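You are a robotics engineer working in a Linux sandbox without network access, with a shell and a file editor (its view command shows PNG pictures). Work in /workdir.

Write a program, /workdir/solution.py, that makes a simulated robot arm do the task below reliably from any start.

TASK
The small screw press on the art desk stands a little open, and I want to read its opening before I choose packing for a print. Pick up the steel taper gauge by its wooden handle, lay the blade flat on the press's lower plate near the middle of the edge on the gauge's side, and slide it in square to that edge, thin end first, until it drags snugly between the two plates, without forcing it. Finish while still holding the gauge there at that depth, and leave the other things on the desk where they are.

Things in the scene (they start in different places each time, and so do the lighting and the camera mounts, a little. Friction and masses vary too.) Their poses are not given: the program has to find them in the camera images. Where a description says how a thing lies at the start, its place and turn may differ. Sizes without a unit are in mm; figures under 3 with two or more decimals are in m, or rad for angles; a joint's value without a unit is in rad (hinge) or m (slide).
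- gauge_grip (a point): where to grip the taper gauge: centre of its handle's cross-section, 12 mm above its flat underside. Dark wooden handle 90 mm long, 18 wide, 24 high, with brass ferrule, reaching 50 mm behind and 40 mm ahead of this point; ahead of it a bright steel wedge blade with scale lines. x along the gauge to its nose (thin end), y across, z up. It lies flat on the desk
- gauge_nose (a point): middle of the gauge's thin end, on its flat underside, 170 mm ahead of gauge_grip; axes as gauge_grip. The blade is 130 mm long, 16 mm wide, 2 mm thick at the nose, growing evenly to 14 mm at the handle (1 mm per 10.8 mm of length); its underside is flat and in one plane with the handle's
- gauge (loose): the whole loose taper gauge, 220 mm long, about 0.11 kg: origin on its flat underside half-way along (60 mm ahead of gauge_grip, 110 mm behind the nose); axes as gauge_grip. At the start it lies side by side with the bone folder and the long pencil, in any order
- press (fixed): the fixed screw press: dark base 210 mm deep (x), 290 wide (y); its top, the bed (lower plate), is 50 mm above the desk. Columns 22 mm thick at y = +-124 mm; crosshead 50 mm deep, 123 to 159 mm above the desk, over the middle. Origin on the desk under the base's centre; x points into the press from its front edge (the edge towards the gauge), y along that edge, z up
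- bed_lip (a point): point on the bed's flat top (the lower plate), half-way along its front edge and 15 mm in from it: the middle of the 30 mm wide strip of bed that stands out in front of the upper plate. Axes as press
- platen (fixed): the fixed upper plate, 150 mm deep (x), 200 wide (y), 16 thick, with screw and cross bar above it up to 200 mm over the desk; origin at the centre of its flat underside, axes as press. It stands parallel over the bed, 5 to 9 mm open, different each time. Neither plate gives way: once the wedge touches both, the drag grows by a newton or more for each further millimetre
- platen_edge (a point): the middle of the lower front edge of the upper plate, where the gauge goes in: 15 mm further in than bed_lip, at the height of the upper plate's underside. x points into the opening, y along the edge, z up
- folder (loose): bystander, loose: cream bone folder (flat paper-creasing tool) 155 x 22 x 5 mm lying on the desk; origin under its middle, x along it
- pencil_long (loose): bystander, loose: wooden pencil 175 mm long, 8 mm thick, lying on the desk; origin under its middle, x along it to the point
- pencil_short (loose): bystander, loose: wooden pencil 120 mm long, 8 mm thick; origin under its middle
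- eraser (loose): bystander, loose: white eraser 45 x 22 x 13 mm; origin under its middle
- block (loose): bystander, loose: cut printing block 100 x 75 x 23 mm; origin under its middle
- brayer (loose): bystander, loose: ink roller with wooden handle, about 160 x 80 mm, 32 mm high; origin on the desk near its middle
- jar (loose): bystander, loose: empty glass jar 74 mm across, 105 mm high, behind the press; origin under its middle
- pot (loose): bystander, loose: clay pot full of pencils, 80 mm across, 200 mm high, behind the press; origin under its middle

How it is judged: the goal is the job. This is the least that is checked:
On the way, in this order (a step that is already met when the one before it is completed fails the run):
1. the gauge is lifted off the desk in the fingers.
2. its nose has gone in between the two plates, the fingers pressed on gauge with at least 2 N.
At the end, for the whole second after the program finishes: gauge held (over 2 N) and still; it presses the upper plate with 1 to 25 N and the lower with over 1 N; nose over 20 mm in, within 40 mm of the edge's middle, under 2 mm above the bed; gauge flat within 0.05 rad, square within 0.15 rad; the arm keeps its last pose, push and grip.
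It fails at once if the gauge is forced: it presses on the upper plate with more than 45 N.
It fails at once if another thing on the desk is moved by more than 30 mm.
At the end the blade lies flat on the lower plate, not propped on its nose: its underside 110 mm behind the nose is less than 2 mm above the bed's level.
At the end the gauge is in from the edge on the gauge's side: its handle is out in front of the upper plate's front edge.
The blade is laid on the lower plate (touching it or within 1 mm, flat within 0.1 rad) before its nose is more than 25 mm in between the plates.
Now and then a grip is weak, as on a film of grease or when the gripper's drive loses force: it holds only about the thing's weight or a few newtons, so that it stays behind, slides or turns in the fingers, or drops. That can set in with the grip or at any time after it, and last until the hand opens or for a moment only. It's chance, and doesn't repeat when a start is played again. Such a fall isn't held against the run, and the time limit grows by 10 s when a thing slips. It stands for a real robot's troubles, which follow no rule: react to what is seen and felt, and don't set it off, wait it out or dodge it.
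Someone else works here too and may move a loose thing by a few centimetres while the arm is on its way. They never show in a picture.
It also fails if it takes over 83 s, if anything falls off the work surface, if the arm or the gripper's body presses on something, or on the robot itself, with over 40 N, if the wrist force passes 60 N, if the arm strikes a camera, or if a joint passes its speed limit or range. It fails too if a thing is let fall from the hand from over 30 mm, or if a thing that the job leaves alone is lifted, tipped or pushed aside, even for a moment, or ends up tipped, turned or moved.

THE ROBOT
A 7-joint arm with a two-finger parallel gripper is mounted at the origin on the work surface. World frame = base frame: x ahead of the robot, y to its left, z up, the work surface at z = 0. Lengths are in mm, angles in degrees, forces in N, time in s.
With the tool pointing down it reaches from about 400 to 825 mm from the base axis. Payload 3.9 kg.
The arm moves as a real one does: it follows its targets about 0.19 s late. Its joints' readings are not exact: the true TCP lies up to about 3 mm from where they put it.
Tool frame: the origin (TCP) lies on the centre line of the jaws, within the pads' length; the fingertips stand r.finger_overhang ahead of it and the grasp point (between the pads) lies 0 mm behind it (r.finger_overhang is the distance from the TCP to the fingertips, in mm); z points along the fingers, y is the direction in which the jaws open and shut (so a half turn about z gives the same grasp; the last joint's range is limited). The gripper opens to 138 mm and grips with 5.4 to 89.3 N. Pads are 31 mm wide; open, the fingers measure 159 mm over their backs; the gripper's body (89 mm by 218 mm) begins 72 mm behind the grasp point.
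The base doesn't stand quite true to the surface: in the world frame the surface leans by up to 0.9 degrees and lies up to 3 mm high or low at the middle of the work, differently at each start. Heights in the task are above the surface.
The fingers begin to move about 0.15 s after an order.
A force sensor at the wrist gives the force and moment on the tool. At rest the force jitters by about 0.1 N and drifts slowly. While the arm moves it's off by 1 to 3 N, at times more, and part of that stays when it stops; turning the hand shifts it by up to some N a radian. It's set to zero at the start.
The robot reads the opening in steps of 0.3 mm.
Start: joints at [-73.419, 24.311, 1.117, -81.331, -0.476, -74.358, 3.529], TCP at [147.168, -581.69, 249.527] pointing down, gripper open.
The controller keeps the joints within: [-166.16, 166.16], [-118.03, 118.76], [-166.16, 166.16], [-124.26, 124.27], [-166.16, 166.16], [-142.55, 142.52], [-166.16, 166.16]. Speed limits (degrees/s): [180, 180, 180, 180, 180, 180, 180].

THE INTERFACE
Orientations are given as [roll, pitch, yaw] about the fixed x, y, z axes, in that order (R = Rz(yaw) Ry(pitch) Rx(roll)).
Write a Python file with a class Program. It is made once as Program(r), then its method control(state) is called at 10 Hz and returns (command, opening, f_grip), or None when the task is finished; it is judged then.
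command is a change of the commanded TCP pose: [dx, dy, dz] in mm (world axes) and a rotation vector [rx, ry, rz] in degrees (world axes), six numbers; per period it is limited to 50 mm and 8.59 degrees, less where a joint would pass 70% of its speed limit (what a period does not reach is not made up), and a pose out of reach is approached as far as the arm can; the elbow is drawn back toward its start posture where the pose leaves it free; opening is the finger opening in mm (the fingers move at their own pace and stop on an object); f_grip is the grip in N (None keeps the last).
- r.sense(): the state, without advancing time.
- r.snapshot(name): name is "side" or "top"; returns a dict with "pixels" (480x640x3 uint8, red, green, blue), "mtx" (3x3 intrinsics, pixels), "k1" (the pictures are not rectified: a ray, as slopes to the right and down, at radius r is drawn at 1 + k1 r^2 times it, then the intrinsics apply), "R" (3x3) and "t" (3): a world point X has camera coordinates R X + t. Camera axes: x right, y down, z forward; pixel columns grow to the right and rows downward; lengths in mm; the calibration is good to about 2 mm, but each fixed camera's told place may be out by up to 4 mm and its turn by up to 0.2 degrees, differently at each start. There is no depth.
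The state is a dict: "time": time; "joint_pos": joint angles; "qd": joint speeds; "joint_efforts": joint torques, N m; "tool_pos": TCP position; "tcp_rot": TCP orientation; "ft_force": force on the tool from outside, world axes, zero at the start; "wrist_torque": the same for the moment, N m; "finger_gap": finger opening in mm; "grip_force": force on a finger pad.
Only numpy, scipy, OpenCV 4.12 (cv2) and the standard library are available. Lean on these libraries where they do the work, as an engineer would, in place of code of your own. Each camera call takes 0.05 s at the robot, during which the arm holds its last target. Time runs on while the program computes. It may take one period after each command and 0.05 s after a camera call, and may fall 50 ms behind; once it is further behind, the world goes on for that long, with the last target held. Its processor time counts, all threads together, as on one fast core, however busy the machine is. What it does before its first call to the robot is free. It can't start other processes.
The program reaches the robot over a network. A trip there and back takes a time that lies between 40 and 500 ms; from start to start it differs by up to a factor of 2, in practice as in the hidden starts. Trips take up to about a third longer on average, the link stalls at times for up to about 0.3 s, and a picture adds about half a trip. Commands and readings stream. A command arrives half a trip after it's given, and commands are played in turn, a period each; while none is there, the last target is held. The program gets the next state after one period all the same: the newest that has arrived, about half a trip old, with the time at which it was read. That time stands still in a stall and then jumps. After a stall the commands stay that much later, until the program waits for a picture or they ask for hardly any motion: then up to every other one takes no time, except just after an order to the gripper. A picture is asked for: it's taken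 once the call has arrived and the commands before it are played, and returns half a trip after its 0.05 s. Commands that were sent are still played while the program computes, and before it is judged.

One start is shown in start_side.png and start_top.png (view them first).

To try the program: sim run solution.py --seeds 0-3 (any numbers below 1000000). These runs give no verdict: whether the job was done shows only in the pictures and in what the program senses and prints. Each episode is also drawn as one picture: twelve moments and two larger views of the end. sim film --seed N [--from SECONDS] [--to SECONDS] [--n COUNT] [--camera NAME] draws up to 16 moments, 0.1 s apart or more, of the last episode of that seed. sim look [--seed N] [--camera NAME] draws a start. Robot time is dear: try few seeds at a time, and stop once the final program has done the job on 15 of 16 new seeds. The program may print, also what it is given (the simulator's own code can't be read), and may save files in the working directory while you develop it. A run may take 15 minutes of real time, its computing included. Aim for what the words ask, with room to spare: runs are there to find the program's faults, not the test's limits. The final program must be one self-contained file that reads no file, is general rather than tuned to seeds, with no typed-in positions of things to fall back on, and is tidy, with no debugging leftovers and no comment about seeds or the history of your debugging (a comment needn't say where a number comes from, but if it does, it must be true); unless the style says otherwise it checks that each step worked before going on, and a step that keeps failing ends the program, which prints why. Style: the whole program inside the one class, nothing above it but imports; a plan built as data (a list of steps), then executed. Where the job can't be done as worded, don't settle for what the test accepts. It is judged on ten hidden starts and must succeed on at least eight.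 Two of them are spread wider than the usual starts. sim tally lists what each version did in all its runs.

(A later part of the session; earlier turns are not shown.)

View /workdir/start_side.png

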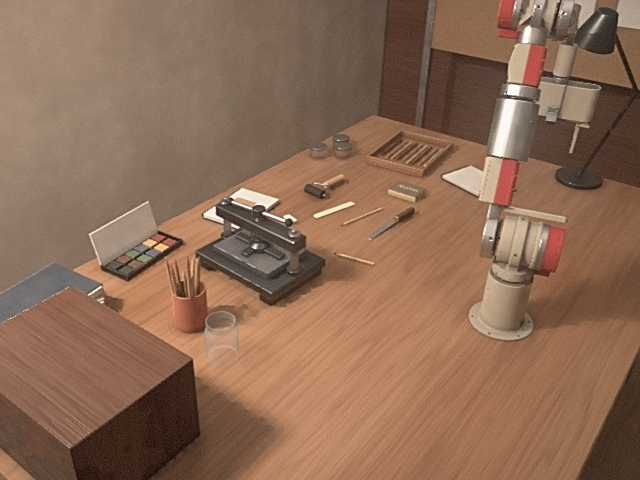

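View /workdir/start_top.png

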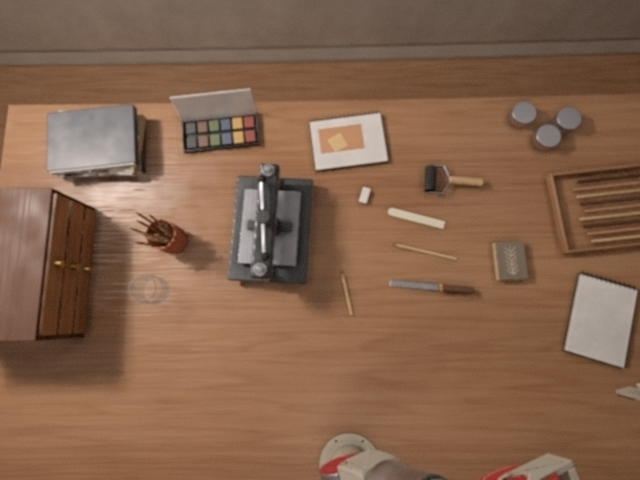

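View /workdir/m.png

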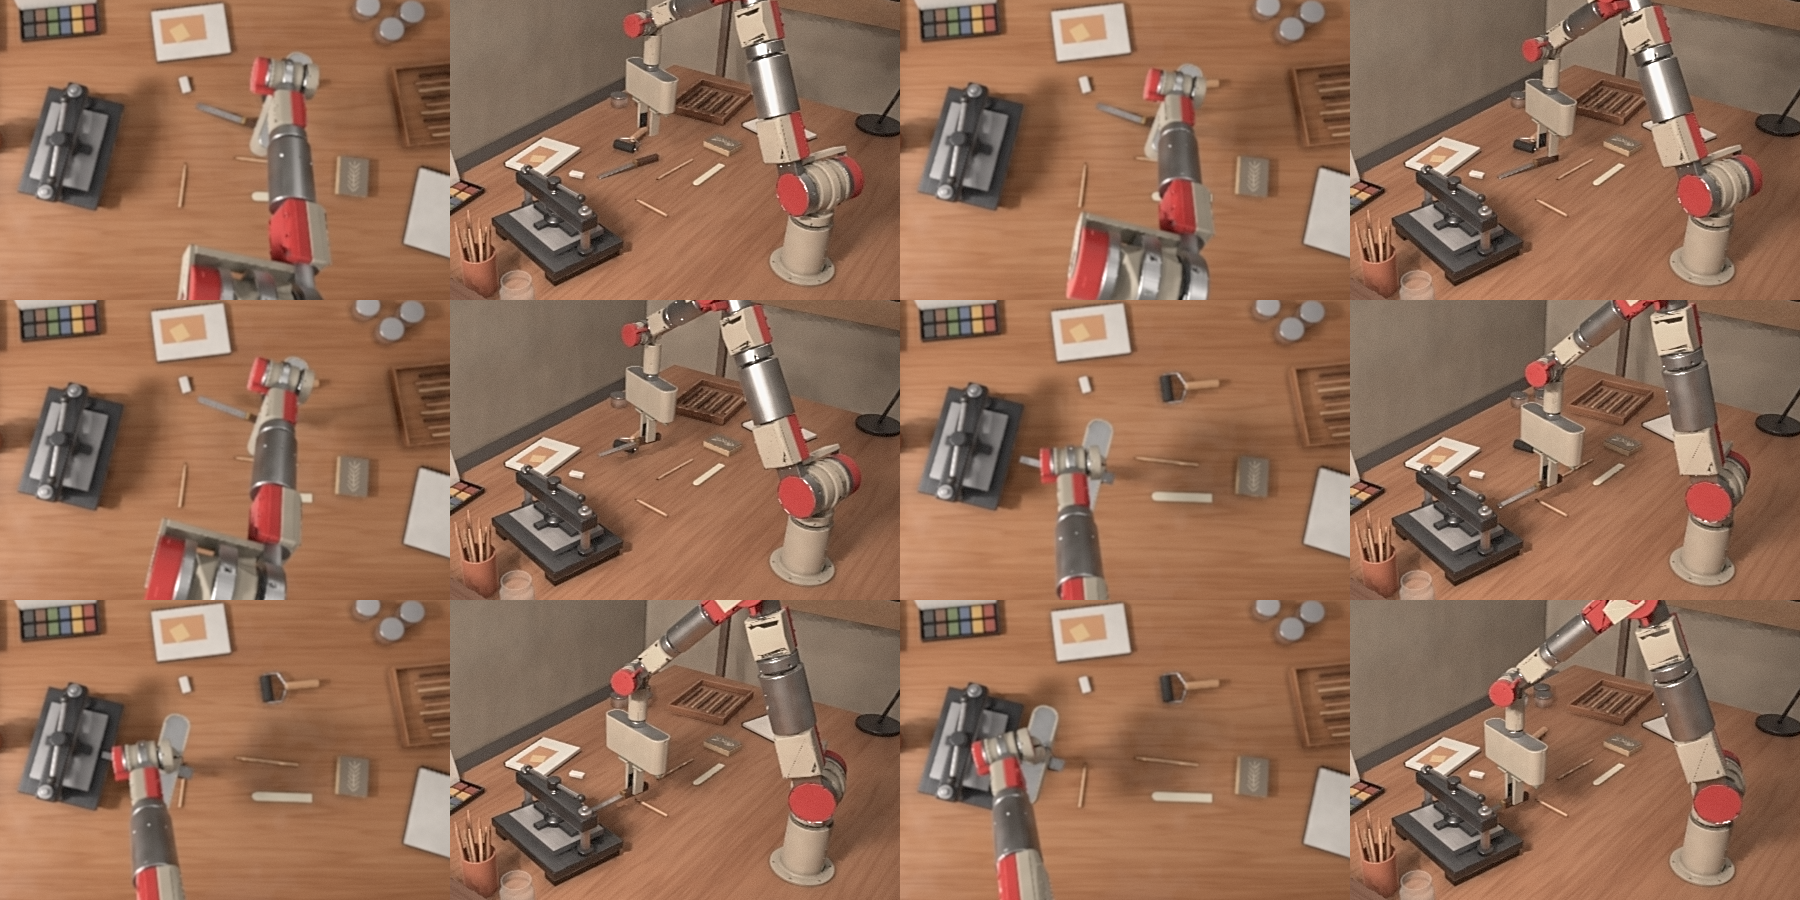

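```bash
cd /workdir; python3 - <<'E'
s=open('exp.py').read()
s=s[:s.index("        self.tag='hover'")]+'''        self.tag='hover'; g[2]=(g[2]+180)%360-180
        yield from self.move(np.r_[g[:2],120],g[2])
        yield from self.move(np.r_[g[:2],65],g[2])
        yield from self.wait(14)
        s=self.s; self.p=s['tool_pos']; self.Rc=Rot.from_euler('xyz',s['tcp_rot'],degrees=True)
        yield from self.move(np.r_[g[:2],20],g[2],v=60)
        yield from self.wait(10)
        self.tag='touch'
        yield from self.creep(-Z,5,3)
        yield from self.wait(8)
        zt=self.s['tool_pos'][2]; p=self.p.copy()
        d=np.r_[np.cos(np.radians(g[2])),np.sin(np.radians(g[2])),0]; e=np.cross(Z,d)
        self.tag='drag'
        for v in (d*8,-d*8,0*d,e*5,-e*5,0*d):
            yield from self.move(p+v,v=20); yield from self.wait(3)
        self.tag='free'
        yield from self.move(np.r_[g[:2],zt+3])
        yield from self.wait(20)
        self.open=0;self.tag='grasp'
        yield from self.wait(10)
        self.tag='lift'
        yield from self.move(np.r_[g[:2],zt+12],v=8)
        self.tag='held'
        yield from self.wait(20)
        self.tag='down'
        yield from self.move(np.r_[g[:2],zt+3.5],v=8)
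        yield from self.wait(5); self.open=44; self.tag='free2'
        yield from self.wait(20); self.snap()
'''
open('exp2.py','w').write(s)
E
sim run exp2.py --seeds 8; python3 - <<'E'
import pickle,numpy as np
np.set_printoptions(precision=3,suppress=True,linewidth=200)
log,_=pickle.load(open('/workdir/log/exp.pkl','rb'))
W=lambda t:np.array([np.r_[l['ft_force'],l['wrist_torque']] for l in log if l['tag']==t])
for t in('free','held','free2'): print(t,W(t)[-10:].mean(0),W(t)[-10:].std(0))
print(log[-1]['yaw'])
w=W('drag')-W('free')[-10:].mean(0)
print(w[::3])
print(np.linalg.lstsq(w[:,:3],w[:,3:],rcond=None)[0])
for l in log[::3]:
    if l['tag'] in('touch','free','lift','grasp'):print(l['tag'],l['p'][2].round(2),l['tool_pos']-l['p'],l['ft_force'],l['wrist_torque'])
E
```

```text
seed 8: ran (32.57 s, 0.23 s of it while the program computed)
  peaks (forces smoothed over 0.04 s; joint_speed as a share of its limit): {'wrist_N': 34.6, 'joint_speed': 0.54}; upsets: ['gauge was moved 16 mm at 3.5 s']
  printed:
    [ 476.3625 -179.9875   -4.72  ] [592.6    149.9     97.9125]
seed 8 drawn, picture: /workdir/pics/film_14_8.png
1 run
free [ 0.753  0.411  8.581 -0.259  0.022 -0.019] [0.062 0.082 0.072 0.003 0.005 0.004]
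held [ 1.11   0.215 -1.313  0.027  0.023 -0.013] [0.1   0.113 0.04  0.004 0.004 0.004]
free2 [ 0.798  0.038 -0.001  0.03  -0.003 -0.009] [0.093 0.069 0.107 0.004 0.006 0.004]
-4.719999999999999
[[ -1.398   1.029   7.231   0.051   0.331  -0.003]
 [ -1.577   0.848   7.318   0.058   0.348  -0.002]
 [ -5.024   2.179  11.448   0.202   1.024  -0.068]
 [ -8.979   4.255  17.196   0.482   1.914  -0.244]
 [-11.71    6.294  21.013   0.801   2.561  -0.334]
 [-12.069   6.621  21.394   0.854   2.653  -0.343]
 [-11.564   6.879  20.336   0.885   2.522  -0.33 ]
 [-11.032   6.759  19.976   0.907   2.434  -0.317]
 [ -7.155   5.355  21.642   0.446   1.556  -0.185]
 [ -2.02    3.319  16.778   0.38    0.581  -0.148]
 [  1.228   2.455  14.078   0.499   0.002  -0.162]
 [  1.654   2.167  13.622   0.534  -0.082  -0.173]
 [  1.576   1.58   12.844   0.501  -0.087  -0.171]
 [  0.909   0.111   6.428   0.241   0.032  -0.19 ]
 [ -2.22    1.122   8.692   0.042   0.612  -0.107]
 [ -2.737   1.861   9.35    0.153   0.694  -0.098]
 [ -2.352   0.981   7.811   0.108   0.61   -0.025]
 [ -2.105   0.983   6.692   0.187   0.538   0.006]
 [ -1.853   0.546   6.034   0.133   0.504   0.004]
 [ -1.85    0.792   6.142   0.17    0.484  -0.009]
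 [ -2.241   1.402   9.096   0.116   0.585  -0.012]
 [ -3.533   6.5    12.122   1.018   0.777  -0.115]
 [ -3.482   7.911  12.997   1.361   0.783  -0.138]
 [ -3.487   7.794  13.113   1.322   0.79   -0.129]
 [ -4.517   2.409  10.599   0.195   1.038  -0.134]]
[[ 0.038 -0.191  0.006]
 [ 0.185 -0.013 -0.001]
 [-0.     0.018 -0.009]]
touch 18.5 [-1.328  0.39   0.925] [1.025 0.358 0.412] [ 0.033 -0.007 -0.015]
touch 17.0 [-0.468  0.132  2.545] [ 1.365  0.713 -0.232] [ 0.021 -0.017 -0.013]
touch 15.5 [ 0.381 -0.151  2.865] [ 1.156  0.332 -0.073] [ 0.029 -0.011 -0.028]
touch 14.0 [ 0.593 -0.212  2.926] [ 0.51   0.906 -0.109] [ 0.022 -0.001 -0.016]
touch 12.5 [ 0.662 -0.23   2.933] [1.334 0.428 0.233] [ 0.034 -0.003 -0.02 ]
touch 11.0 [ 0.71  -0.238  2.957] [0.704 0.593 0.128] [ 0.034  0.004 -0.011]
touch 9.5 [ 0.849 -0.28   3.001] [0.875 0.521 0.055] [ 0.028 -0.002 -0.017]
touch 8.5 [ 0.907 -0.304  3.043] [0.828 0.745 4.95 ] [ 0.004  0.012 -0.021]
touch 8.5 [ 0.91  -0.282  2.923] [ 0.248  0.98  13.067] [-0.237  0.144 -0.028]
touch 8.5 [ 1.006 -0.298  2.91 ] [-0.617  1.362 15.65 ] [-0.212  0.338 -0.029]
free 10.03 [ 1.074 -0.333  1.43 ] [-3.404  2.305 17.512] [-0.141  0.966 -0.139]
free 14.42 [ 1.083 -0.316 -2.972] [-3.376  2.121 16.797] [-0.137  0.908 -0.115]
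free 14.42 [ 1.042 -0.309 -2.926] [ 0.421  0.567 12.185] [-0.343  0.063 -0.021]
free 14.42 [ 1.062 -0.302 -2.881] [0.835 0.365 8.66 ] [-0.268  0.024 -0.016]
free 14.42 [ 1.019 -0.312 -2.912] [0.812 0.373 8.556] [-0.257  0.019 -0.015]
free 14.42 [ 1.051 -0.302 -2.895] [0.81  0.312 8.6  ] [-0.254  0.023 -0.012]
free 14.42 [ 1.036 -0.297 -2.894] [0.779 0.329 8.462] [-0.257  0.013 -0.017]
free 14.42 [ 1.024 -0.309 -2.898] [0.738 0.521 8.599] [-0.263  0.02  -0.021]
grasp 14.42 [ 1.067 -0.296 -2.877] [0.693 0.387 8.487] [-0.258  0.013 -0.02 ]
grasp 14.42 [ 1.04  -0.433 -2.895] [ 0.415 -0.689  7.271] [-0.459  0.129 -0.076]
grasp 14.42 [-0.346 -5.684 -2.921] [ 1.084 -1.536  3.235] [-0.346 -0.158 -0.008]
lift 14.49 [ 0.009 -0.493 -1.018] [ 0.634 -0.    -1.119] [ 0.056  0.033 -0.002]
lift 15.45 [ 0.686 -0.327 -0.671] [ 0.877  0.239 -1.235] [ 0.028  0.023 -0.01 ]
lift 17.18 [ 0.726 -0.148 -2.037] [ 0.774  0.193 -1.18 ] [ 0.04   0.034 -0.007]
lift 19.27 [ 0.479  0.339 -3.16 ] [ 0.909  0.396 -1.349] [ 0.031  0.028 -0.016]
lift 21.29 [-0.215  0.415 -3.627] [ 0.716 -0.019 -1.434] [ 0.026  0.018 -0.009]
lift 22.82 [-0.237  0.366 -2.83 ] [ 0.797  0.134 -1.464] [0.028 0.023 0.001]
lift 23.42 [ 0.576  0.087 -1.407] [ 0.871  0.149 -1.366] [ 0.029  0.029 -0.009]
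```

```bash
cd /workdir; cat > solution.py <<'E'
from collections import Counter, deque, namedtuple

import cv2
import numpy as np
from scipy.spatial.transform import Rotation


class Program:
    """Picks up the taper gauge and slides it into the screw press until it drags snugly.

    Units are mm, degrees, N and s; moments are in N m. A flat pose is (x, y, yaw). A hand
    pose is (x, y, z, yaw, tilt), the tool pointing down but for a tilt about the jaws' axis.
    A step is a generator: it yields one command per period and raises Fault if it did not work.
    """

    Step = namedtuple("Step", "name action recovery resume")

    class Fault(Exception):
        """A step did not work; the text says why."""

    PERIOD = 0.1
    TRIES = 3
    UP = np.array([0.0, 0.0, 1.0])

    # The gauge, along its axis from gauge_grip, and the press, from its centre.
    TAIL, HEEL, NOSE = -50.0, 40.0, 170.0
    HANDLE_WIDTH, NOSE_THICKNESS, TAPER = 18.0, 2.0, 12.0 / 130.0
    BED_EDGE, PLATEN_EDGE, BED_HEIGHT = 105.0, 75.0, 50.0
    SHALLOWEST, DEEPEST = 32.5, 75.8  # depths of the nose for openings of 5 and 9 mm

    GRIP_AHEAD = 12.0     # the pads cover gauge_grip, but lie nearer the balance point
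    GRIP_FORCE = 60.0
    SENSOR_ABOVE = 177.0  # moments are reported about a point this far above the TCP
    WRIST_RANGE = 152.0   # the last joint's range, less a margin
    TRAVEL_HEIGHT, HOVER_HEIGHT = 130.0, 65.0
    LIFT = 50.0           # clears everything that lies in front of the press
    ABOVE_BED = 20.0
    STAND_OFF = 45.0      # from the nose to the bed's edge while the gauge is turned
    SNUG_DRAG = 4.0
    BED_LOAD = 1.0        # keeps the blade on the bed while it slides

    def __init__(self, r):
        self.r = r
        self.state = None
        self.wrenches = deque(maxlen=8)
        self.opening, self.grip_force = 46.0, self.GRIP_FORCE
        self.home = self.target = self.sent_pos = self.sent_rot = None
        self.press = self.gauge = self.inward = None
        self.gauge_confirmed = False
        self.views, self.bare_desk, self.clearance = {}, {}, None
        self.facing, self.insert_yaw = 1, None
        self.desk_z = self.grip_height = self.nose_reach = None
        self.zero = np.zeros(6)
        self.commands = self.execute(self.build_plan())

    def control(self, state):
        if self.state is None or state["time"] > self.state["time"]:
            self.wrenches.append(np.r_[state["ft_force"], state["wrist_torque"]])
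        self.state = state
        command = next(self.commands, None)
        return None if command is None else (command, self.opening, self.grip_force)

    # ------------------------------------------------------------------ plan

    def build_plan(self):
        """The steps in order, each with what to do if it fails and the step to go on from."""
        leave = [self.release, self.stand_aside]
        put_back = [self.set_down] + leave
        return [
            self.Step("survey", self.survey, [], "survey"),
            self.Step("hover", self.hover, leave, "survey"),
            self.Step("confirm", self.confirm_gauge, leave, "survey"),
            self.Step("descend", self.descend, leave, "survey"),
            self.Step("grasp", self.grasp, leave, "survey"),
            self.Step("lift", self.lift, put_back, "survey"),
            self.Step("carry", self.carry, put_back, "survey"),
            self.Step("sight", self.sight_nose, put_back, "survey"),
            self.Step("lay", self.lay_blade, [self.withdraw], "sight"),
            self.Step("enter", self.enter, [self.withdraw], "sight"),
            self.Step("wedge", self.wedge, [self.regrip], "wedge"),
            self.Step("hold", self.hold, [], "wedge"),
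        ]

    def execute(self, plan):
        names = [step.name for step in plan]
        failures = Counter()
        index = 0
        while index < len(plan):
            step = plan[index]
            try:
                yield from step.action()
                index += 1
                continue
            except self.Fault as fault:
                failures[step.name] += 1
                print(f"{self.state['time']:.1f} s, {step.name}: {fault}")
            try:
                self.require(failures[step.name] < self.TRIES, f"it failed {self.TRIES} times")
                for action in step.recovery:
                    yield from action()
            except self.Fault as fault:
                print(f"Giving up on step '{step.name}': {fault}")
                return
            index = names.index(step.resume)
        opening = self.NOSE_THICKNESS + self.TAPER * self.depth()
        print(f"The gauge is snug, {self.depth():.0f} mm in: roughly {opening:.1f} mm open.")

    def require(self, condition, complaint):
        if not condition:
            raise self.Fault(complaint)

    # ------------------------------------------------------------------ steps

    def survey(self):
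        """Finds the press and the gauge while the arm is out of the pictures."""
        yield from self.wait(1)
        self.views = self.look()
        if self.home is None:
            self.home = np.array(self.state["tool_pos"])
            self.target = np.r_[self.home, self.state["tcp_rot"][2], 0.0]
            self.adopt_measured_pose()
        before, self.gauge = self.gauge, self.find_gauge(self.views["top"])
        self.gauge_confirmed = (before is not None and self.grip_height is None
                                and np.linalg.norm(self.gauge[:2] - before[:2]) < 4)
        self.grip_height = None
        if self.press is None:
            self.press = self.find_press(self.views["top"])
            self.inward = self.direction(self.press[2])
        self.bare_desk = {name: self.without_gauge(view) for name, view in self.views.items()}
        self.clearance = self.map_clearance(self.bare_desk["top"])

    def hover(self):
        """Brings the open fingers over the handle."""
        spot = self.place(self.gauge, [(self.GRIP_AHEAD, 0, 0)])[0, 0, :2]
        yaw = self.choose_wrist_turns(spot)
        self.opening = self.choose_opening()
        self.nose_reach = self.NOSE - self.GRIP_AHEAD
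        yield from self.move(np.r_[spot, self.TRAVEL_HEIGHT, yaw, 0], speed=320)
        yield from self.move(np.r_[spot, self.HOVER_HEIGHT, yaw, 0])
        yield from self.arrive()

    def confirm_gauge(self):
        """Checks that nobody has moved the gauge since the survey."""
        views = self.look()
        match, shift = max(self.track_gauge(self.views[name], views[name]) for name in views)
        self.require(self.gauge_confirmed or (match > 0.5 and shift < 1.5),
                     "the gauge is not seen where it was")
        yield from self.wait(1)

    def descend(self):
        """Straddles the handle and feels for the desk with the fingertips."""
        tips = self.r.finger_overhang
        self.zero = self.wrench(4)
        yield from self.move(self.at_height(tips + 34), speed=60)
        blocked = yield from self.creep(tips + 11, 15, lambda load: load[2] > 6)
        yield from self.settle()
        self.require(blocked is None and self.load()[2] < 6, "a finger landed on something")
        self.zero = self.wrench(3)
        touch = yield from self.creep(tips - 14, 5, lambda load: load[2] > 2.5)
        self.require(touch is not None, "the fingertips did not find the desk")
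        self.desk_z = touch - tips
        yield from self.move(self.at_height(touch + 5), speed=30)
        yield from self.settle()

    def grasp(self):
        yield from self.close_fingers()
        self.grip_height = self.state["tool_pos"][2] - self.desk_z

    def lift(self):
        yield from self.move(self.at_height(self.desk_z + self.grip_height + self.LIFT), speed=70)
        yield from self.settle()
        self.check_grip()
        self.check_level(self.look())

    def carry(self):
        """Backs off from the press if need be, then turns the nose towards it."""
        goal = self.press_pose(-self.BED_EDGE - self.STAND_OFF)
        excess = (self.target[:3] - goal[:3]) @ self.inward
        if excess > 10 and abs(goal[3] - self.target[3]) > 30:
            yield from self.move(self.target - np.r_[excess * self.inward, 0, 0], carrying=True)
        yield from self.move(goal, carrying=True)
        yield from self.arrive()

    def sight_nose(self):
        """Checks the hold, and measures how far the nose reaches beyond the fingers."""
        self.check_grip()
        views = self.look()
        self.check_level(views)
        self.nose_reach = self.measure_nose_reach(views["top"])
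        yield from self.wait(1)

    def lay_blade(self):
        """Lowers the nose onto the bed's lip and levels the blade."""
        level = self.desk_z + self.BED_HEIGHT + self.grip_height
        self.zero = self.wrench(4)
        yield from self.move(self.press_pose(-self.PLATEN_EDGE - 13), speed=60)
        yield from self.settle()
        self.require(self.drag() < 3, "the nose ran into the press")
        self.zero = self.wrench(3)
        side = np.cross(self.UP, self.inward)

        def nose_loaded(load):
            return load[3:] @ side < -0.1

        touch = yield from self.creep(level + 9, 9, nose_loaded)
        if touch is None:
            touch = yield from self.creep(level - 14, 3.5, nose_loaded)
        self.require(touch is not None, "the nose did not find the bed")
        self.require(touch - level < 16, "the nose landed too high")
        pitch = self.estimate_pitch(touch - level)
        goal = self.at_height(touch - self.nose_reach * np.radians(pitch))
        goal[4] -= self.facing * pitch
        yield from self.move(goal, speed=15)

    def enter(self):
        """Slides the nose along the bed and in between the plates."""
        for _ in range(80):
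            if self.depth(self.target[:3]) < self.SHALLOWEST - 14:
                yield self.comply(11)
            elif self.depth() < 16:
                yield self.comply(5)
            else:
                return
            self.check_gauge_present()
            self.require(self.drag(3) < 3.5, "the nose is caught at the opening")
        raise self.Fault("the nose does not advance")

    def wedge(self):
        """Slides on, slowing as the drag builds, until the blade is snug and lies flat."""
        onset, snug_for, flat_for = None, 0, 0
        for _ in range(300):
            drag, depth = self.drag(), self.depth()
            if self.drag(6) < 0.8:
                onset = None
            elif onset is None:
                onset = depth
            self.wedge_depth = onset
            self.check_gauge_present()
            if depth > self.SHALLOWEST - 8:
                self.check_grip()
            self.require(depth < self.DEEPEST + 14 and (onset is None or depth < onset + 28),
                         "the handle slides in the fingers")
            snug = drag > 0.8 * self.SNUG_DRAG
            flat = abs(self.load()[2] - self.BED_LOAD) < 1 and abs(self.edge_moment()) < 0.1
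            snug_for += snug
            flat_for = flat_for + 1 if snug and flat else 0
            if flat_for >= 8 or (snug and snug_for > 80):
                return
            yield self.comply(np.clip(5.5 * (1 - drag / self.SNUG_DRAG), -2, 5.5), level=drag > 1.5)
        raise self.Fault("the drag does not build up")

    def hold(self):
        """Comes to rest and checks that the gauge is still held and snug."""
        yield from self.wait(8)
        self.check_grip()
        self.require(0.6 < self.drag(4) / self.SNUG_DRAG < 2, f"the drag is {self.drag(4):.1f} N")

    # ------------------------------------------------------------------ recovery

    def release(self):
        if self.opening < self.HANDLE_WIDTH:
            self.opening = 40.0
            yield from self.wait(7)

    def stand_aside(self):
        """Goes back to where the arm started, out of the cameras' way."""
        yaw = self.target[3] + self.bearing(self.home) - self.bearing(self.target)
        yield from self.move(self.at_height(self.TRAVEL_HEIGHT))
        yield from self.move(np.r_[self.home, yaw, 0], speed=320)

    def set_down(self):
        """Lays the gauge on the nearest free patch of desk, letting it swivel flat."""
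        if self.state["finger_gap"] < self.HANDLE_WIDTH / 2:
            return
        yield from self.move(self.nearest_free_pose(), speed=100)
        self.grip_force = self.GRIP_FORCE / 3
        level = self.desk_z + self.grip_height
        yield from self.move(self.at_height(level + 18), speed=50)
        yield from self.settle()
        self.zero = self.wrench(3)
        yield from self.creep(level - 10, 8, lambda load: load[2] > 4)
        yield from self.wait(3)

    def withdraw(self):
        """Draws the nose back off the bed and raises it."""
        goal = self.press_pose(-self.BED_EDGE - self.STAND_OFF)
        yield from self.move(np.r_[goal[:2], self.target[2:]], speed=60)
        yield from self.move(goal, speed=60)
        yield from self.settle()

    def regrip(self):
        """Takes a fresh grip on the handle while the plates hold the blade."""
        if self.state["finger_gap"] > self.HANDLE_WIDTH / 2:
            self.require(self.depth() > 20, "the plates would not hold the gauge")
        back = 0.0
        if self.wedge_depth is not None:
            back = max(self.depth() - self.wedge_depth - 8, 0)
        elif self.depth() > self.DEEPEST:
            back = self.depth() - (self.SHALLOWEST + self.DEEPEST) / 2
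        back += self.depth(self.target[:3]) - self.depth()
        self.opening = 32.0
        yield from self.wait(4)
        yield from self.move(self.target - np.r_[back * self.inward, 0, 0], speed=40)
        yield from self.settle()
        self.zero = self.wrench(3) + np.r_[-1.1 * self.UP, 0, 0, 0]
        yield from self.close_fingers()

    # ------------------------------------------------------------------ hand and force

    def close_fingers(self):
        self.opening, self.grip_force = 0.0, self.GRIP_FORCE
        for waited in range(20):
            yield from self.wait(1)
            if waited > 5 and self.state["grip_force"] > 0.8 * self.GRIP_FORCE:
                break
        self.check_grip()

    def check_gauge_present(self):
        self.require(self.state["finger_gap"] > self.HANDLE_WIDTH / 2, "the fingers are empty")

    def check_grip(self):
        gap, force = self.state["finger_gap"], self.state["grip_force"]
        self.check_gauge_present()
        self.require(abs(gap - self.HANDLE_WIDTH) < 3, f"the fingers are {gap:.1f} mm apart")
        self.require(force > self.GRIP_FORCE / 3, f"the grip is only {force:.1f} N")

    def wrench(self, count):
        return np.mean(list(self.wrenches)[-count:], axis=0)

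    def load(self, count=2):
        """Force and moment on the tool since the last zeroing."""
        return self.wrench(count) - self.zero

    def drag(self, count=2):
        return -self.load(count)[:3] @ self.inward

    def edge_moment(self):
        """The moment on the blade about the upper plate's edge, positive if it dips the nose."""
        load = self.load()
        arm = ((self.depth() - self.nose_reach) * self.inward
               + (self.SENSOR_ABOVE + self.grip_height - 3) * self.UP)
        return (load[3:] + np.cross(arm / 1000, load[:3])) @ np.cross(self.UP, self.inward)

    def comply(self, speed, level=False):
        """Advances one period, yielding to the plates in height and, if asked, in pitch."""
        side = np.cross(self.UP, self.inward)
        load = self.load()
        rise = np.clip(0.2 * (load[2] - self.BED_LOAD), -1.5, 1.5)
        sway = np.clip(0.3 * load[:3] @ side, -1, 1) if level else 0.0
        dip = np.clip(1.5 * self.edge_moment(), -0.6, 0.6) if level else 0.0
        rise += np.radians(dip) * (self.nose_reach - self.depth())
        velocity = np.r_[speed * self.inward + sway * side + rise * self.UP, 0, self.facing * dip]
        return self.steer(self.target + self.PERIOD * velocity)

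    def estimate_pitch(self, early):
        """How far the nose points down, given how much too early it met the bed.

        What the desk's lean can explain counts only as far as the gauge has been turned on
        that lean; the rest is put down to a turn in the fingers.
        """
        nose = self.state["tool_pos"] + self.nose_reach * self.inward
        travel = (nose - self.place(self.gauge, [(self.NOSE, 0, 0)])[0, 0])[:2]
        bound = np.radians(0.9) * np.linalg.norm(travel) + 1.5
        by_lean = np.clip(early, -bound, bound)
        lean = by_lean * travel / (travel @ travel + 130.0 ** 2)
        turn = (self.inward - self.direction(self.gauge[2]))[:2]
        return np.degrees(lean @ turn + (early - by_lean) / self.nose_reach)

    # ------------------------------------------------------------------ motion

    def steer(self, target):
        """The command that makes the given hand pose the arm's target."""
        rot = Rotation.from_euler("ZYX", [target[3], target[4], 180], degrees=True)
        command = np.r_[target[:3] - self.sent_pos,
                        (rot * self.sent_rot.inv()).as_rotvec(degrees=True)]
        self.target, self.sent_pos, self.sent_rot = target, target[:3], rot
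        return command

    def adopt_measured_pose(self):
        self.sent_pos = np.array(self.state["tool_pos"])
        self.sent_rot = Rotation.from_euler("xyz", self.state["tcp_rot"], degrees=True)

    def wait(self, periods):
        for _ in range(periods):
            yield np.zeros(6)

    def move(self, goal, speed=180, carrying=False):
        """A straight move, eased at both ends; speed is the mean speed."""
        start, span = self.target, goal - self.target
        seconds = max(np.linalg.norm(span[:3]) / speed, abs(span[3]) / 52)
        for share in np.linspace(0, 1, int(seconds / self.PERIOD) + 4)[1:]:
            yield self.steer(start + span * share ** 2 * (3 - 2 * share))
            if carrying:
                self.check_grip()

    def settle(self):
        """Waits until the commands sent have been played and the arm is at rest."""
        began = moved = self.state["time"]
        for waited in range(40):
            yield from self.wait(1)
            now = self.state["time"]
            if np.abs(self.state["qd"]).max() > 1.0:
                moved = now
            if waited >= 6 and now - began > 0.65 and now - moved > 0.15:
                return

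    def arrive(self):
        """Settles after a long move and makes up for any part of it that was lost."""
        for _ in range(4):
            yield from self.settle()
            rot = Rotation.from_euler("xyz", self.state["tcp_rot"], degrees=True)
            miss = np.linalg.norm(self.state["tool_pos"] - self.sent_pos)
            if miss < 2.5 and np.degrees((rot * self.sent_rot.inv()).magnitude()) < 0.3:
                return
            goal = self.target
            self.adopt_measured_pose()
            yaw = goal[3] + (self.state["tcp_rot"][2] - goal[3] + 180) % 360 - 180
            self.target = np.r_[self.sent_pos, yaw, self.state["tcp_rot"][1]]
            yield from self.move(goal)
        raise self.Fault("the arm does not reach the pose")

    def creep(self, floor, speed, touching):
        """Descends to the floor height; returns the height at which it touched, or None."""
        while self.target[2] > floor:
            yield self.steer(self.at_height(max(self.target[2] - speed * self.PERIOD, floor)))
            if touching(self.load(1)):
                return self.state["tool_pos"][2]
        return None

    # ------------------------------------------------------------------ geometry

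    @staticmethod
    def direction(yaw):
        return np.array([np.cos(np.radians(yaw)), np.sin(np.radians(yaw)), 0.0])

    @staticmethod
    def bearing(point):
        return np.degrees(np.arctan2(point[1], point[0]))

    @staticmethod
    def place(poses, points):
        """World coordinates of a model's points for each flat pose."""
        x, y, yaw = np.atleast_2d(poses).T[:, :, None]
        cos, sin = np.cos(np.radians(yaw)), np.sin(np.radians(yaw))
        u, v, z = np.asarray(points, float).T
        return np.stack(np.broadcast_arrays(x + cos * u - sin * v, y + sin * u + cos * v, z), -1)

    @staticmethod
    def lattice(*axes):
        return np.stack(np.meshgrid(*axes, indexing="ij"), axis=-1).reshape(-1, len(axes))

    def at_height(self, z):
        return np.r_[self.target[:2], z, self.target[3:]]

    def heading(self):
        """The yaw of the gauge in the hand."""
        return self.target[3] + (0 if self.facing > 0 else 180)

    def press_pose(self, nose_x):
        """The hand pose that holds the nose above the bed's level, at this x of the press."""
        spot = self.press[:2] + (nose_x - self.nose_reach) * self.inward[:2]
        z = self.desk_z + self.BED_HEIGHT + self.ABOVE_BED + self.grip_height
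        return np.r_[spot, z, self.insert_yaw, 0]

    def depth(self, tcp=None):
        """How far the nose is in past the upper plate's edge."""
        tcp = self.state["tool_pos"] if tcp is None else tcp
        return (tcp[:2] - self.press[:2]) @ self.inward[:2] + self.nose_reach + self.PLATEN_EDGE

    def choose_wrist_turns(self, spot):
        """The hand's yaw for the grasp, chosen with that at the press to keep the wrist in range."""
        neutral = (self.state["joint_pos"][6] + self.target[3] - self.bearing(self.target))
        at_press = self.press[:2] - (self.BED_EDGE + self.NOSE) * self.inward[:2]
        options = []
        for halves, turns in self.lattice(np.arange(-4, 4), np.arange(-2, 3)):
            first = self.gauge[2] + 180 * halves
            second = self.press[2] + 180 * (halves % 2) + 360 * turns
            wrist = max(abs(neutral + self.bearing(spot) - first),
                        abs(neutral + self.bearing(at_press) - second))
            if wrist < self.WRIST_RANGE:
                cost = abs(second - first) + 0.3 * abs(first - self.target[3])
                options.append((cost, first, second, -1 if halves % 2 else 1))
        self.require(options, "the wrist cannot turn far enough")
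        _, first, self.insert_yaw, self.facing = min(options)
        return first

    def finger_room(self, poses, opening):
        """The least distance from the open fingers to anything else, for each gauge pose."""
        across = np.outer([-1, 1], opening / 2 + np.array([0, 5, 11])).ravel()
        pads = self.lattice(self.GRIP_AHEAD + np.linspace(-16, 16, 5), across, [0])
        return self.room(self.place(poses, pads)).min(axis=1)

    def choose_opening(self):
        """The widest opening that keeps the fingers off the gauge's neighbours."""
        return max((46.0, 42.0, 38.0, 34.0), key=lambda w: min(self.finger_room(self.gauge, w)[0], 7))

    def nearest_free_pose(self):
        """The hand pose over a free patch of desk that moves the gauge, above all its nose, least."""
        heading = self.heading()
        here = np.r_[self.target[:2] - self.GRIP_AHEAD * self.direction(heading)[:2], heading]
        shifts = np.arange(-90, 91, 10)
        poses = here + self.lattice(shifts, shifts, np.arange(-40, 41, 10))
        spine = self.lattice(np.linspace(self.TAIL, self.NOSE, 23), [0], [0])
        points = self.place(poses, spine)
        travel = np.linalg.norm(points - self.place(here, spine), axis=-1)
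        lack = (np.maximum(18 - self.room(points).min(axis=1), 0)
                + np.maximum(6 - self.finger_room(poses, 42), 0)
                + np.maximum(420 - np.hypot(*poses[:, :2].T), 0) / 5)
        best = poses[np.argmin(30 * lack + 2 * travel[:, -1] + travel[:, 0])]
        spot = best[:2] + self.GRIP_AHEAD * self.direction(best[2])[:2]
        return np.r_[spot, self.target[2], self.target[3] + best[2] - heading, 0]

    # ------------------------------------------------------------------ pictures

    def look(self):
        views = {name: self.add_channels(self.r.snapshot(name)) for name in ("top", "side")}
        self.state = self.r.sense()
        return views

    @staticmethod
    def add_channels(view):
        """Adds log brightness and two log colour ratios, which shadows hardly change."""
        smooth = cv2.GaussianBlur(view["pixels"].astype(np.float32), (0, 0), 0.6)
        red, green, blue = cv2.split(np.log(smooth + 8))
        return dict(view, light=(red + green + blue) / 3, grey=blue - red,
                    yellow=2 * green - red - blue)

    @staticmethod
    def project(view, points):
        rays = points @ view["R"].T + view["t"]
        slopes = rays[..., :2] / rays[..., 2:]
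        slopes *= 1 + view["k1"] * (slopes[..., :1] ** 2 + slopes[..., 1:] ** 2)
        return slopes * np.diag(view["mtx"])[:2] + view["mtx"][:2, 2]

    @staticmethod
    def read(image, pixels):
        return cv2.remap(image, pixels.astype(np.float32), None, cv2.INTER_LINEAR,
                         borderMode=cv2.BORDER_REPLICATE)

    def sample(self, view, channel, points):
        return self.read(view[channel], self.project(view, points))

    def desk_grid(self, z, pitch):
        """World points in rows and columns over the desk in front of the robot."""
        xs, ys = np.arange(200.0, 950, pitch), np.arange(-750.0, 750, pitch)
        return self.lattice(xs, ys, [z]).reshape(len(xs), len(ys), 3)

    def outline_contrast(self, view, channel, poses, edges, reach=3.5):
        """Inside minus outside along an outline, given as rows of point and outward normal."""
        inside, outside = (self.sample(view, channel, self.place(poses, edges[:, :3] + s * edges[:, 3:]))
                           for s in (-reach, reach))
        return np.clip(inside - outside, -0.2, 0.7).mean(axis=1)

    def refine(self, score, pose, span):
        """Grid search, coarse to fine, for the best flat pose near the given one."""
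        steps = self.lattice(*[np.linspace(-1, 1, 7)] * 3) * span
        for scale in (1, 0.4, 0.15, 0.05):
            scores = score(pose + scale * steps)
            pose = pose + scale * steps[scores.argmax()]
        return pose, scores.max()

    def blade_top(self, x):
        return self.NOSE_THICKNESS + self.TAPER * (self.NOSE - x)

    def blade_outline(self):
        sides = [(x, 8 * s, self.blade_top(x), 0, s, 0)
                 for x in np.linspace(self.HEEL + 8, self.NOSE - 8, 12) for s in (-1, 1)]
        ends = [(x, y, self.blade_top(x), s, 0, 0)
                for x, s in ((self.HEEL, -1), (self.NOSE, 1)) for y in (-4, -2, 0, 2, 4)]
        return np.array(sides + ends)

    @staticmethod
    def plate_outline(half_x, half_y, z):
        """A plate's outline, without the parts that the crosshead hides."""
        long = [(s * half_x, y * half_y, z, s, 0, 0)
                for y in np.linspace(-0.9, 0.9, 12) for s in (-1, 1)]
        short = [(x * half_x, s * half_y, z, 0, s, 0)
                 for x in (-0.9, -0.75, -0.6, 0.6, 0.75, 0.9) for s in (-1, 1)]
        return np.array(long + short)

    def gauge_likeness(self, view, poses):
        """From 0 to 1: a grey strip in line with a dark brown one."""
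        def across(channel, xs, zs, flank):
            return [self.sample(view, channel, self.place(poses, np.c_[xs, 0 * xs + y, zs]))
                    for y in (0, -flank, flank)]

        xs = np.linspace(self.HEEL + 10, self.NOSE - 10, 5)
        steel, left, right = across("grey", xs, self.blade_top(xs), 16)
        blade = np.clip((steel - np.maximum(left, right)) / 0.45, -0.5, 1).mean(axis=1)
        xs = np.linspace(self.TAIL + 12, self.HEEL - 20, 3)
        wood, left, right = across("light", xs, 0 * xs + 20, 19)
        dark = np.clip(((left + right) / 2 - wood) / 0.2, -0.5, 1).mean(axis=1)
        hue = self.sample(view, "grey", self.place(poses, np.c_[xs, 0 * xs, 0 * xs + 20]))
        brown = (steel.mean(axis=1) - hue.max(axis=1)) / 0.3
        return np.clip([blade, dark, brown], 0, 1).prod(axis=0)

    def find_gauge(self, view):
        """The flat pose of gauge_grip."""
        grid = self.desk_grid(8, 4)
        disc = cv2.getStructuringElement(cv2.MORPH_ELLIPSE, (9, 9))
        thin = cv2.morphologyEx(self.sample(view, "grey", grid), cv2.MORPH_TOPHAT, disc)
        spots = grid[(thin > 0.22) & (np.linalg.norm(grid, axis=-1) < 900)][:, :2]
        self.require(len(spots), "no steel is seen on the desk")
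        guesses = []
        for yaw in range(0, 360, 6):
            grips = spots - (self.HEEL + self.NOSE) / 2 * self.direction(yaw)[:2]
            poses = np.c_[grips, np.full(len(grips), yaw)]
            scores = self.gauge_likeness(view, poses)
            guesses.append((scores.max(), poses[scores.argmax()]))
        outline, fits = self.blade_outline(), []
        for _, guess in sorted(guesses, key=lambda g: -g[0])[:5]:
            pose, _ = self.refine(lambda p: self.outline_contrast(view, "grey", p, outline),
                                  guess, (12, 12, 6))
            ferrule = [(self.HEEL - 4 + x, 0, 20) for x in (0, -16, 16)]
            brass, *beside = self.sample(view, "yellow", self.place(pose, ferrule))[0]
            bonus = np.clip(0.4 + (brass - max(beside)) / 0.2, 0.4, 1)
            fits.append((self.gauge_likeness(view, pose)[0] * bonus, pose))
        score, pose = max(fits, key=lambda fit: fit[0])
        self.require(score > 0.2, "the gauge is not seen on the desk")
        return pose

    def find_press(self, view):
        """The flat pose of the press, its x pointing away from the gauge."""
        grid = self.desk_grid(self.BED_HEIGHT, 5)
        grey = self.sample(view, "grey", grid)
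        filled = cv2.blur((grey > np.median(grey) + 0.3).astype(np.float32), (41, 41))
        peaks = (filled == cv2.dilate(filled, np.ones((31, 31)))) & (filled > 0.7)
        centres = cv2.connectedComponentsWithStats(peaks.astype(np.uint8))[3][1:].astype(int)
        self.require(len(centres), "the press is not seen")
        bed = self.plate_outline(self.BED_EDGE, 145, self.BED_HEIGHT)
        platen = self.plate_outline(self.PLATEN_EDGE, 100, self.BED_HEIGHT + 23)

        def score(poses, reach=4):
            return (self.outline_contrast(view, "grey", poses, bed, reach)
                    + self.outline_contrast(view, "light", poses, platen, reach))

        shifts = np.arange(-36, 37, 12)
        guesses = []
        for column, row in centres:
            poses = np.r_[grid[row, column, :2], 0] + self.lattice(shifts, shifts, np.arange(0, 180, 6))
            scores = score(poses, 10)
            guesses.append((scores.max(), poses[scores.argmax()]))
        pose, contrast = self.refine(score, max(guesses, key=lambda g: g[0])[1], (10, 10, 5))
        self.require(contrast > 0.4, "the press is not seen")
        if (pose[:2] - self.gauge[:2]) @ self.direction(pose[2])[:2] < 0:
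            pose[2] += 180
        return pose

    def gauge_mask(self, view, margin):
        box = self.lattice([self.TAIL - margin, self.NOSE + margin], [-9 - margin, 9 + margin], [0, 24])
        corners = self.project(view, self.place(self.gauge, box))[0]
        mask = np.zeros(view["pixels"].shape[:2], np.uint8)
        return cv2.fillConvexPoly(mask, cv2.convexHull(np.round(corners).astype(np.int32)), 1)

    def without_gauge(self, view):
        """The view with the gauge painted out."""
        pixels = cv2.inpaint(np.ascontiguousarray(view["pixels"]), self.gauge_mask(view, 6), 2,
                             cv2.INPAINT_TELEA)
        return self.add_channels(dict(view, pixels=pixels))

    def map_clearance(self, view):
        """The distance to the nearest thing on the desk, over desk_grid(5, 2)."""
        grid = self.desk_grid(5, 2)
        desk = self.add_channels(dict(view, pixels=cv2.medianBlur(view["pixels"], 21)))
        grey, light = (self.sample(view, c, grid) for c in ("grey", "light"))
        taken = (light > self.sample(desk, "light", grid) + 0.13) | (grey > np.median(grey) + 0.25)
        taken = cv2.morphologyEx(taken.astype(np.uint8), cv2.MORPH_OPEN, np.ones((2, 2), np.uint8))
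        return 2 * cv2.distanceTransform(1 - taken, cv2.DIST_L2, 3)

    def room(self, points):
        cells = (points[..., :2] - self.desk_grid(5, 1000)[0, 0, :2]) / 2
        return self.read(self.clearance, cells[..., ::-1])

    def track_gauge(self, before, after):
        """How well the gauge's earlier picture is found again, and how many pixels away."""
        def detail(view):
            both = np.dstack([view["grey"], view["light"]])
            return np.clip(both - cv2.blur(both, (15, 15)), -0.2, 0.2)

        mask, reach = self.gauge_mask(before, 10), 20
        x, y, width, height = cv2.boundingRect(mask)
        patch = np.s_[y:y + height, x:x + width]
        padded = np.pad(detail(after), ((reach, reach), (reach, reach), (0, 0)), mode="edge")
        match = cv2.matchTemplate(padded[y:y + height + 2 * reach, x:x + width + 2 * reach],
                                  detail(before)[patch], cv2.TM_CCORR_NORMED, mask=mask[patch])
        _, best, _, where = cv2.minMaxLoc(np.nan_to_num(match))
        return best, np.hypot(where[0] - reach, where[1] - reach)

    def blade_evidence(self, name, view, pitches):
        """For each pitch in the fingers, how clearly a new strip shows where the blade would be."""
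        xs = np.linspace(self.HEEL + 8, self.NOSE - 6, 14)
        ahead, above = xs - self.NOSE + self.nose_reach, self.blade_top(xs) - self.grip_height
        cos, sin = np.cos(np.radians(pitches))[:, None], np.sin(np.radians(pitches))[:, None]
        points = (self.state["tool_pos"]
                  + (ahead * cos + above * sin)[..., None] * self.direction(self.heading())
                  + (above * cos - ahead * sin)[..., None] * self.UP)
        line = self.project(view, points)
        normal = (line[:, -1] - line[:, 0])[:, None, None, ::-1] * [1, -1]
        normal /= np.linalg.norm(normal, axis=-1, keepdims=True)
        pixels = line[:, :, None] + normal * np.arange(-10, 11)[:, None]
        grey, light = (self.read(view[c] - self.bare_desk[name][c], pixels.reshape(len(line), -1, 2))
                       .reshape(pixels.shape[:3]) for c in ("grey", "light"))
        cuts = np.stack([grey, light, -light])
        ridge = (cuts[..., 6:-6] - np.maximum(cuts[..., :-12], cuts[..., 12:])).max(axis=0)
        return np.clip(ridge / 0.4, 0, 1).mean(axis=1).max(axis=1)

    def check_level(self, views):
        """Checks that the blade is seen standing out level from the fingers."""
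        pitches = np.arange(-10, 61, 2.0)
        evidence = sum(self.blade_evidence(name, view, pitches) for name, view in views.items())
        level = evidence[np.abs(pitches) <= 4].max()
        self.require(level > max(0.3, 0.85 * evidence.max()), "the gauge has slipped in the fingers")

    def measure_nose_reach(self, view):
        """From the TCP to the nose as the top camera sees it; unchanged if the nose is hidden."""
        view = dict(view, new=view["grey"] - self.bare_desk["top"]["grey"])
        tcp = self.state["tool_pos"]
        z = tcp[2] - self.grip_height + self.NOSE_THICKNESS
        tip = np.array([(0, y, z, 1, 0, 0) for y in (-4, -2, 0, 2, 4)]
                       + [(x, 8 * s, z, 0, s, 0) for x in (-6, -12, -18) for s in (-1, 1)])
        offsets = self.lattice(self.nose_reach + np.arange(-24, 24.1, 0.5), np.arange(-12, 13), [0])
        spots = self.place(np.r_[tcp[:2], self.heading()], offsets)[0, :, :2]
        poses = np.c_[spots, np.full(len(spots), self.heading())]
        contrast = self.outline_contrast(view, "new", poses, tip)
        return offsets[contrast.argmax(), 0] if contrast.max() > 0.14 else self.nose_reach
E
cat > wrap.txt <<'E'


import pickle as _pk, os as _os, time as _t
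_Base = Program
class Program(_Base):
    def __init__(self, r):
        self.log=[]; self.pics=[]; self.tag=''; self.notes=[]
        super().__init__(r)
    def build_plan(self):
        def tagged(name,a):
            def g():
                self.tag=name; self.notes.append(f"{name}@{self.state['time']:.1f}"); yield from a()
            return g
        return [s._replace(action=tagged(s.name,s.action),recovery=[tagged(a.__name__,a) for a in s.recovery]) for s in super().build_plan()]
    def look(self):
        v=super().look()
        self.pics.append((self.tag,{n:{k:c[k] for k in('pixels','mtx','k1','R','t')} for n,c in v.items()},
            {k:getattr(self,k) for k in('state','gauge','press','target','facing','grip_height','nose_reach','desk_z')}))
        return v
    def track_gauge(self,a,b):
        o=super().track_gauge(a,b); self.notes.append('trk(%.2f,%.1f)'%o); return o
    def blade_evidence(self,n,v,p):
        o=super().blade_evidence(n,v,p); self.notes.append('%s(%.2f@%d,lvl %.2f)'%(n,o.max(),p[o.argmax()],o[abs(p)<=4].max())); return o
    def measure_nose_reach(self,v):
        o=super().measure_nose_reach(v); self.notes.append('reach %.1f'%o); return o
    def estimate_pitch(self,e):
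        o=super().estimate_pitch(e); self.notes.append('early %.1f pitch %.2f'%(e,o)); return o
    def control(self,s):
        c=super().control(s)
        if self.target is not None:
            ok=self.grip_height is not None and self.tag in('lay','enter','wedge','hold','regrip')
            self.log.append(dict(s,tag=self.tag,target=self.target.copy(),load=self.load(1),facing=self.facing,
               x=(self.depth(),self.drag(1),self.load(1)[2],self.edge_moment(),self.load(1)[:3]@np.cross(self.UP,self.inward)) if ok else None))
        if c is None:
            name='%d_%d'%tuple(self.press[:2]) if self.press is not None else 'none'
            _pk.dump((self.log,self.pics),open(f'/workdir/log/{name}.pkl','wb'))
            print(name,'gauge',np.round(self.gauge),'press yaw %.0f'%self.press[2],'desk %.1f gh %.1f'%(self.desk_z or 0,self.grip_height or 0)); print(' '.join(self.notes))
            X=np.array([l['x'] for l in self.log if l['x'] and l['tag']!='lay'])
            if len(X): print('end depth,drag,Fz,M,lat',np.round(X[-5:].mean(0),2),'max drag %.1f'%X[:,1].max(),'Fz range %.1f %.1f'%(X[:,2].min(),X[:,2].max()),'tilt cmd %.2f meas %.2f'%(self.facing*self.target[4],self.facing*s['tcp_rot'][1]))
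        return c
E
cat > tv.py <<'E'
import pickle,glob,time,cv2,numpy as np
from solution import Program
np.set_printoptions(precision=1,suppress=True,linewidth=200)
cams=[pickle.load(open(f,'rb'))['top'] for f in sorted(glob.glob('data/c*.pkl'))]
for i in range(17,30): cams.append(dict(cams[0],pixels=np.ascontiguousarray(cv2.imread(f'pics/look_{i}.png')[...,::-1])))
ims=[]
for c in cams:
    p=Program(None);t=time.process_time();c=p.add_channels(c);p.gauge=p.find_gauge(c);P=p.find_press(c)
    p.clearance=p.map_clearance(p.without_gauge(c))
    y=p.sample(c,'yellow',p.place(p.gauge,[(x,0,20) for x in (20,28,32,36,40,44,52)]))[0]
    print(p.gauge,P,p.gauge_likeness(c,p.gauge).round(2),(y*100).round(),p.choose_opening(),p.finger_room(p.gauge,46),round(time.process_time()-t,2))
    ims.append(np.clip(p.clearance*6,0,255).astype('u1')[::-1,::-1][50:330,200:620])
cv2.imwrite('m.png',np.vstack([np.hstack(ims[i*4:i*4+4]) for i in range(5)]))
E
python3 tv.py
```

View /workdir/m.png

```text
[ 600.  -182.9   69. ] [539.7 308.7  75.9] [0.9] [-9.  5.  8.  7.  5.  0. -3.] 46.0 [42.9] 1.09
[ 637.1 -114.1  238.4] [562.8 200.2 102.8] [0.6] [-7.  2.  3.  3.  2. -1. -1.] 46.0 [54.7] 1.21
[ 491.3 -145.4  309.7] [511.3 271.7  77.8] [0.6] [-10.   1.   5.   5.   3.  -2.  -7.] 46.0 [35.] 0.97
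[ 472.  -289.2   85.7] [463.8 268.7  92.5] [0.7] [-5.  8.  9.  7.  2. -3. -5.] 46.0 [40.3] 1.01
[ 532.8 -184.1  251.5] [583.8 278.8  78.2] [0.9] [-12.  -4.   4.   6.   7.   6.  -3.] 46.0 [21.5] 1.15
[ 515.  -151.1  261.3] [471.5 237.5  83.5] [0.8] [-8. -4.  3.  9.  9.  8. -4.] 46.0 [71.8] 1.11
[ 548.6 -329.4   85.7] [460.  296.2  82.2] [0.8] [-9.  8. 10. 10.  7.  2. -2.] 46.0 [39.1] 1.12
Traceback (most recent call last):
  File "/workdir/tv.py", line 8, in <module>
    p=Program(None);t=time.process_time();c=p.add_channels(c);p.gauge=p.find_gauge(c);P=p.find_press(c)
                                                                      ~~~~~~~~~~~~^^^
  File "/workdir/solution.py", line 619, in find_gauge
    self.require(score > 0.2, "the gauge is not seen on the desk")
    ~~~~~~~~~~~~^^^^^^^^^^^^^^^^^^^^^^^^^^^^^^^^^^^^^^^^^^^^^^^^^^
  File "/workdir/solution.py", line 110, in require
    raise self.Fault(complaint)
solution.Program.Fault: the gauge is not seen on the desk
```

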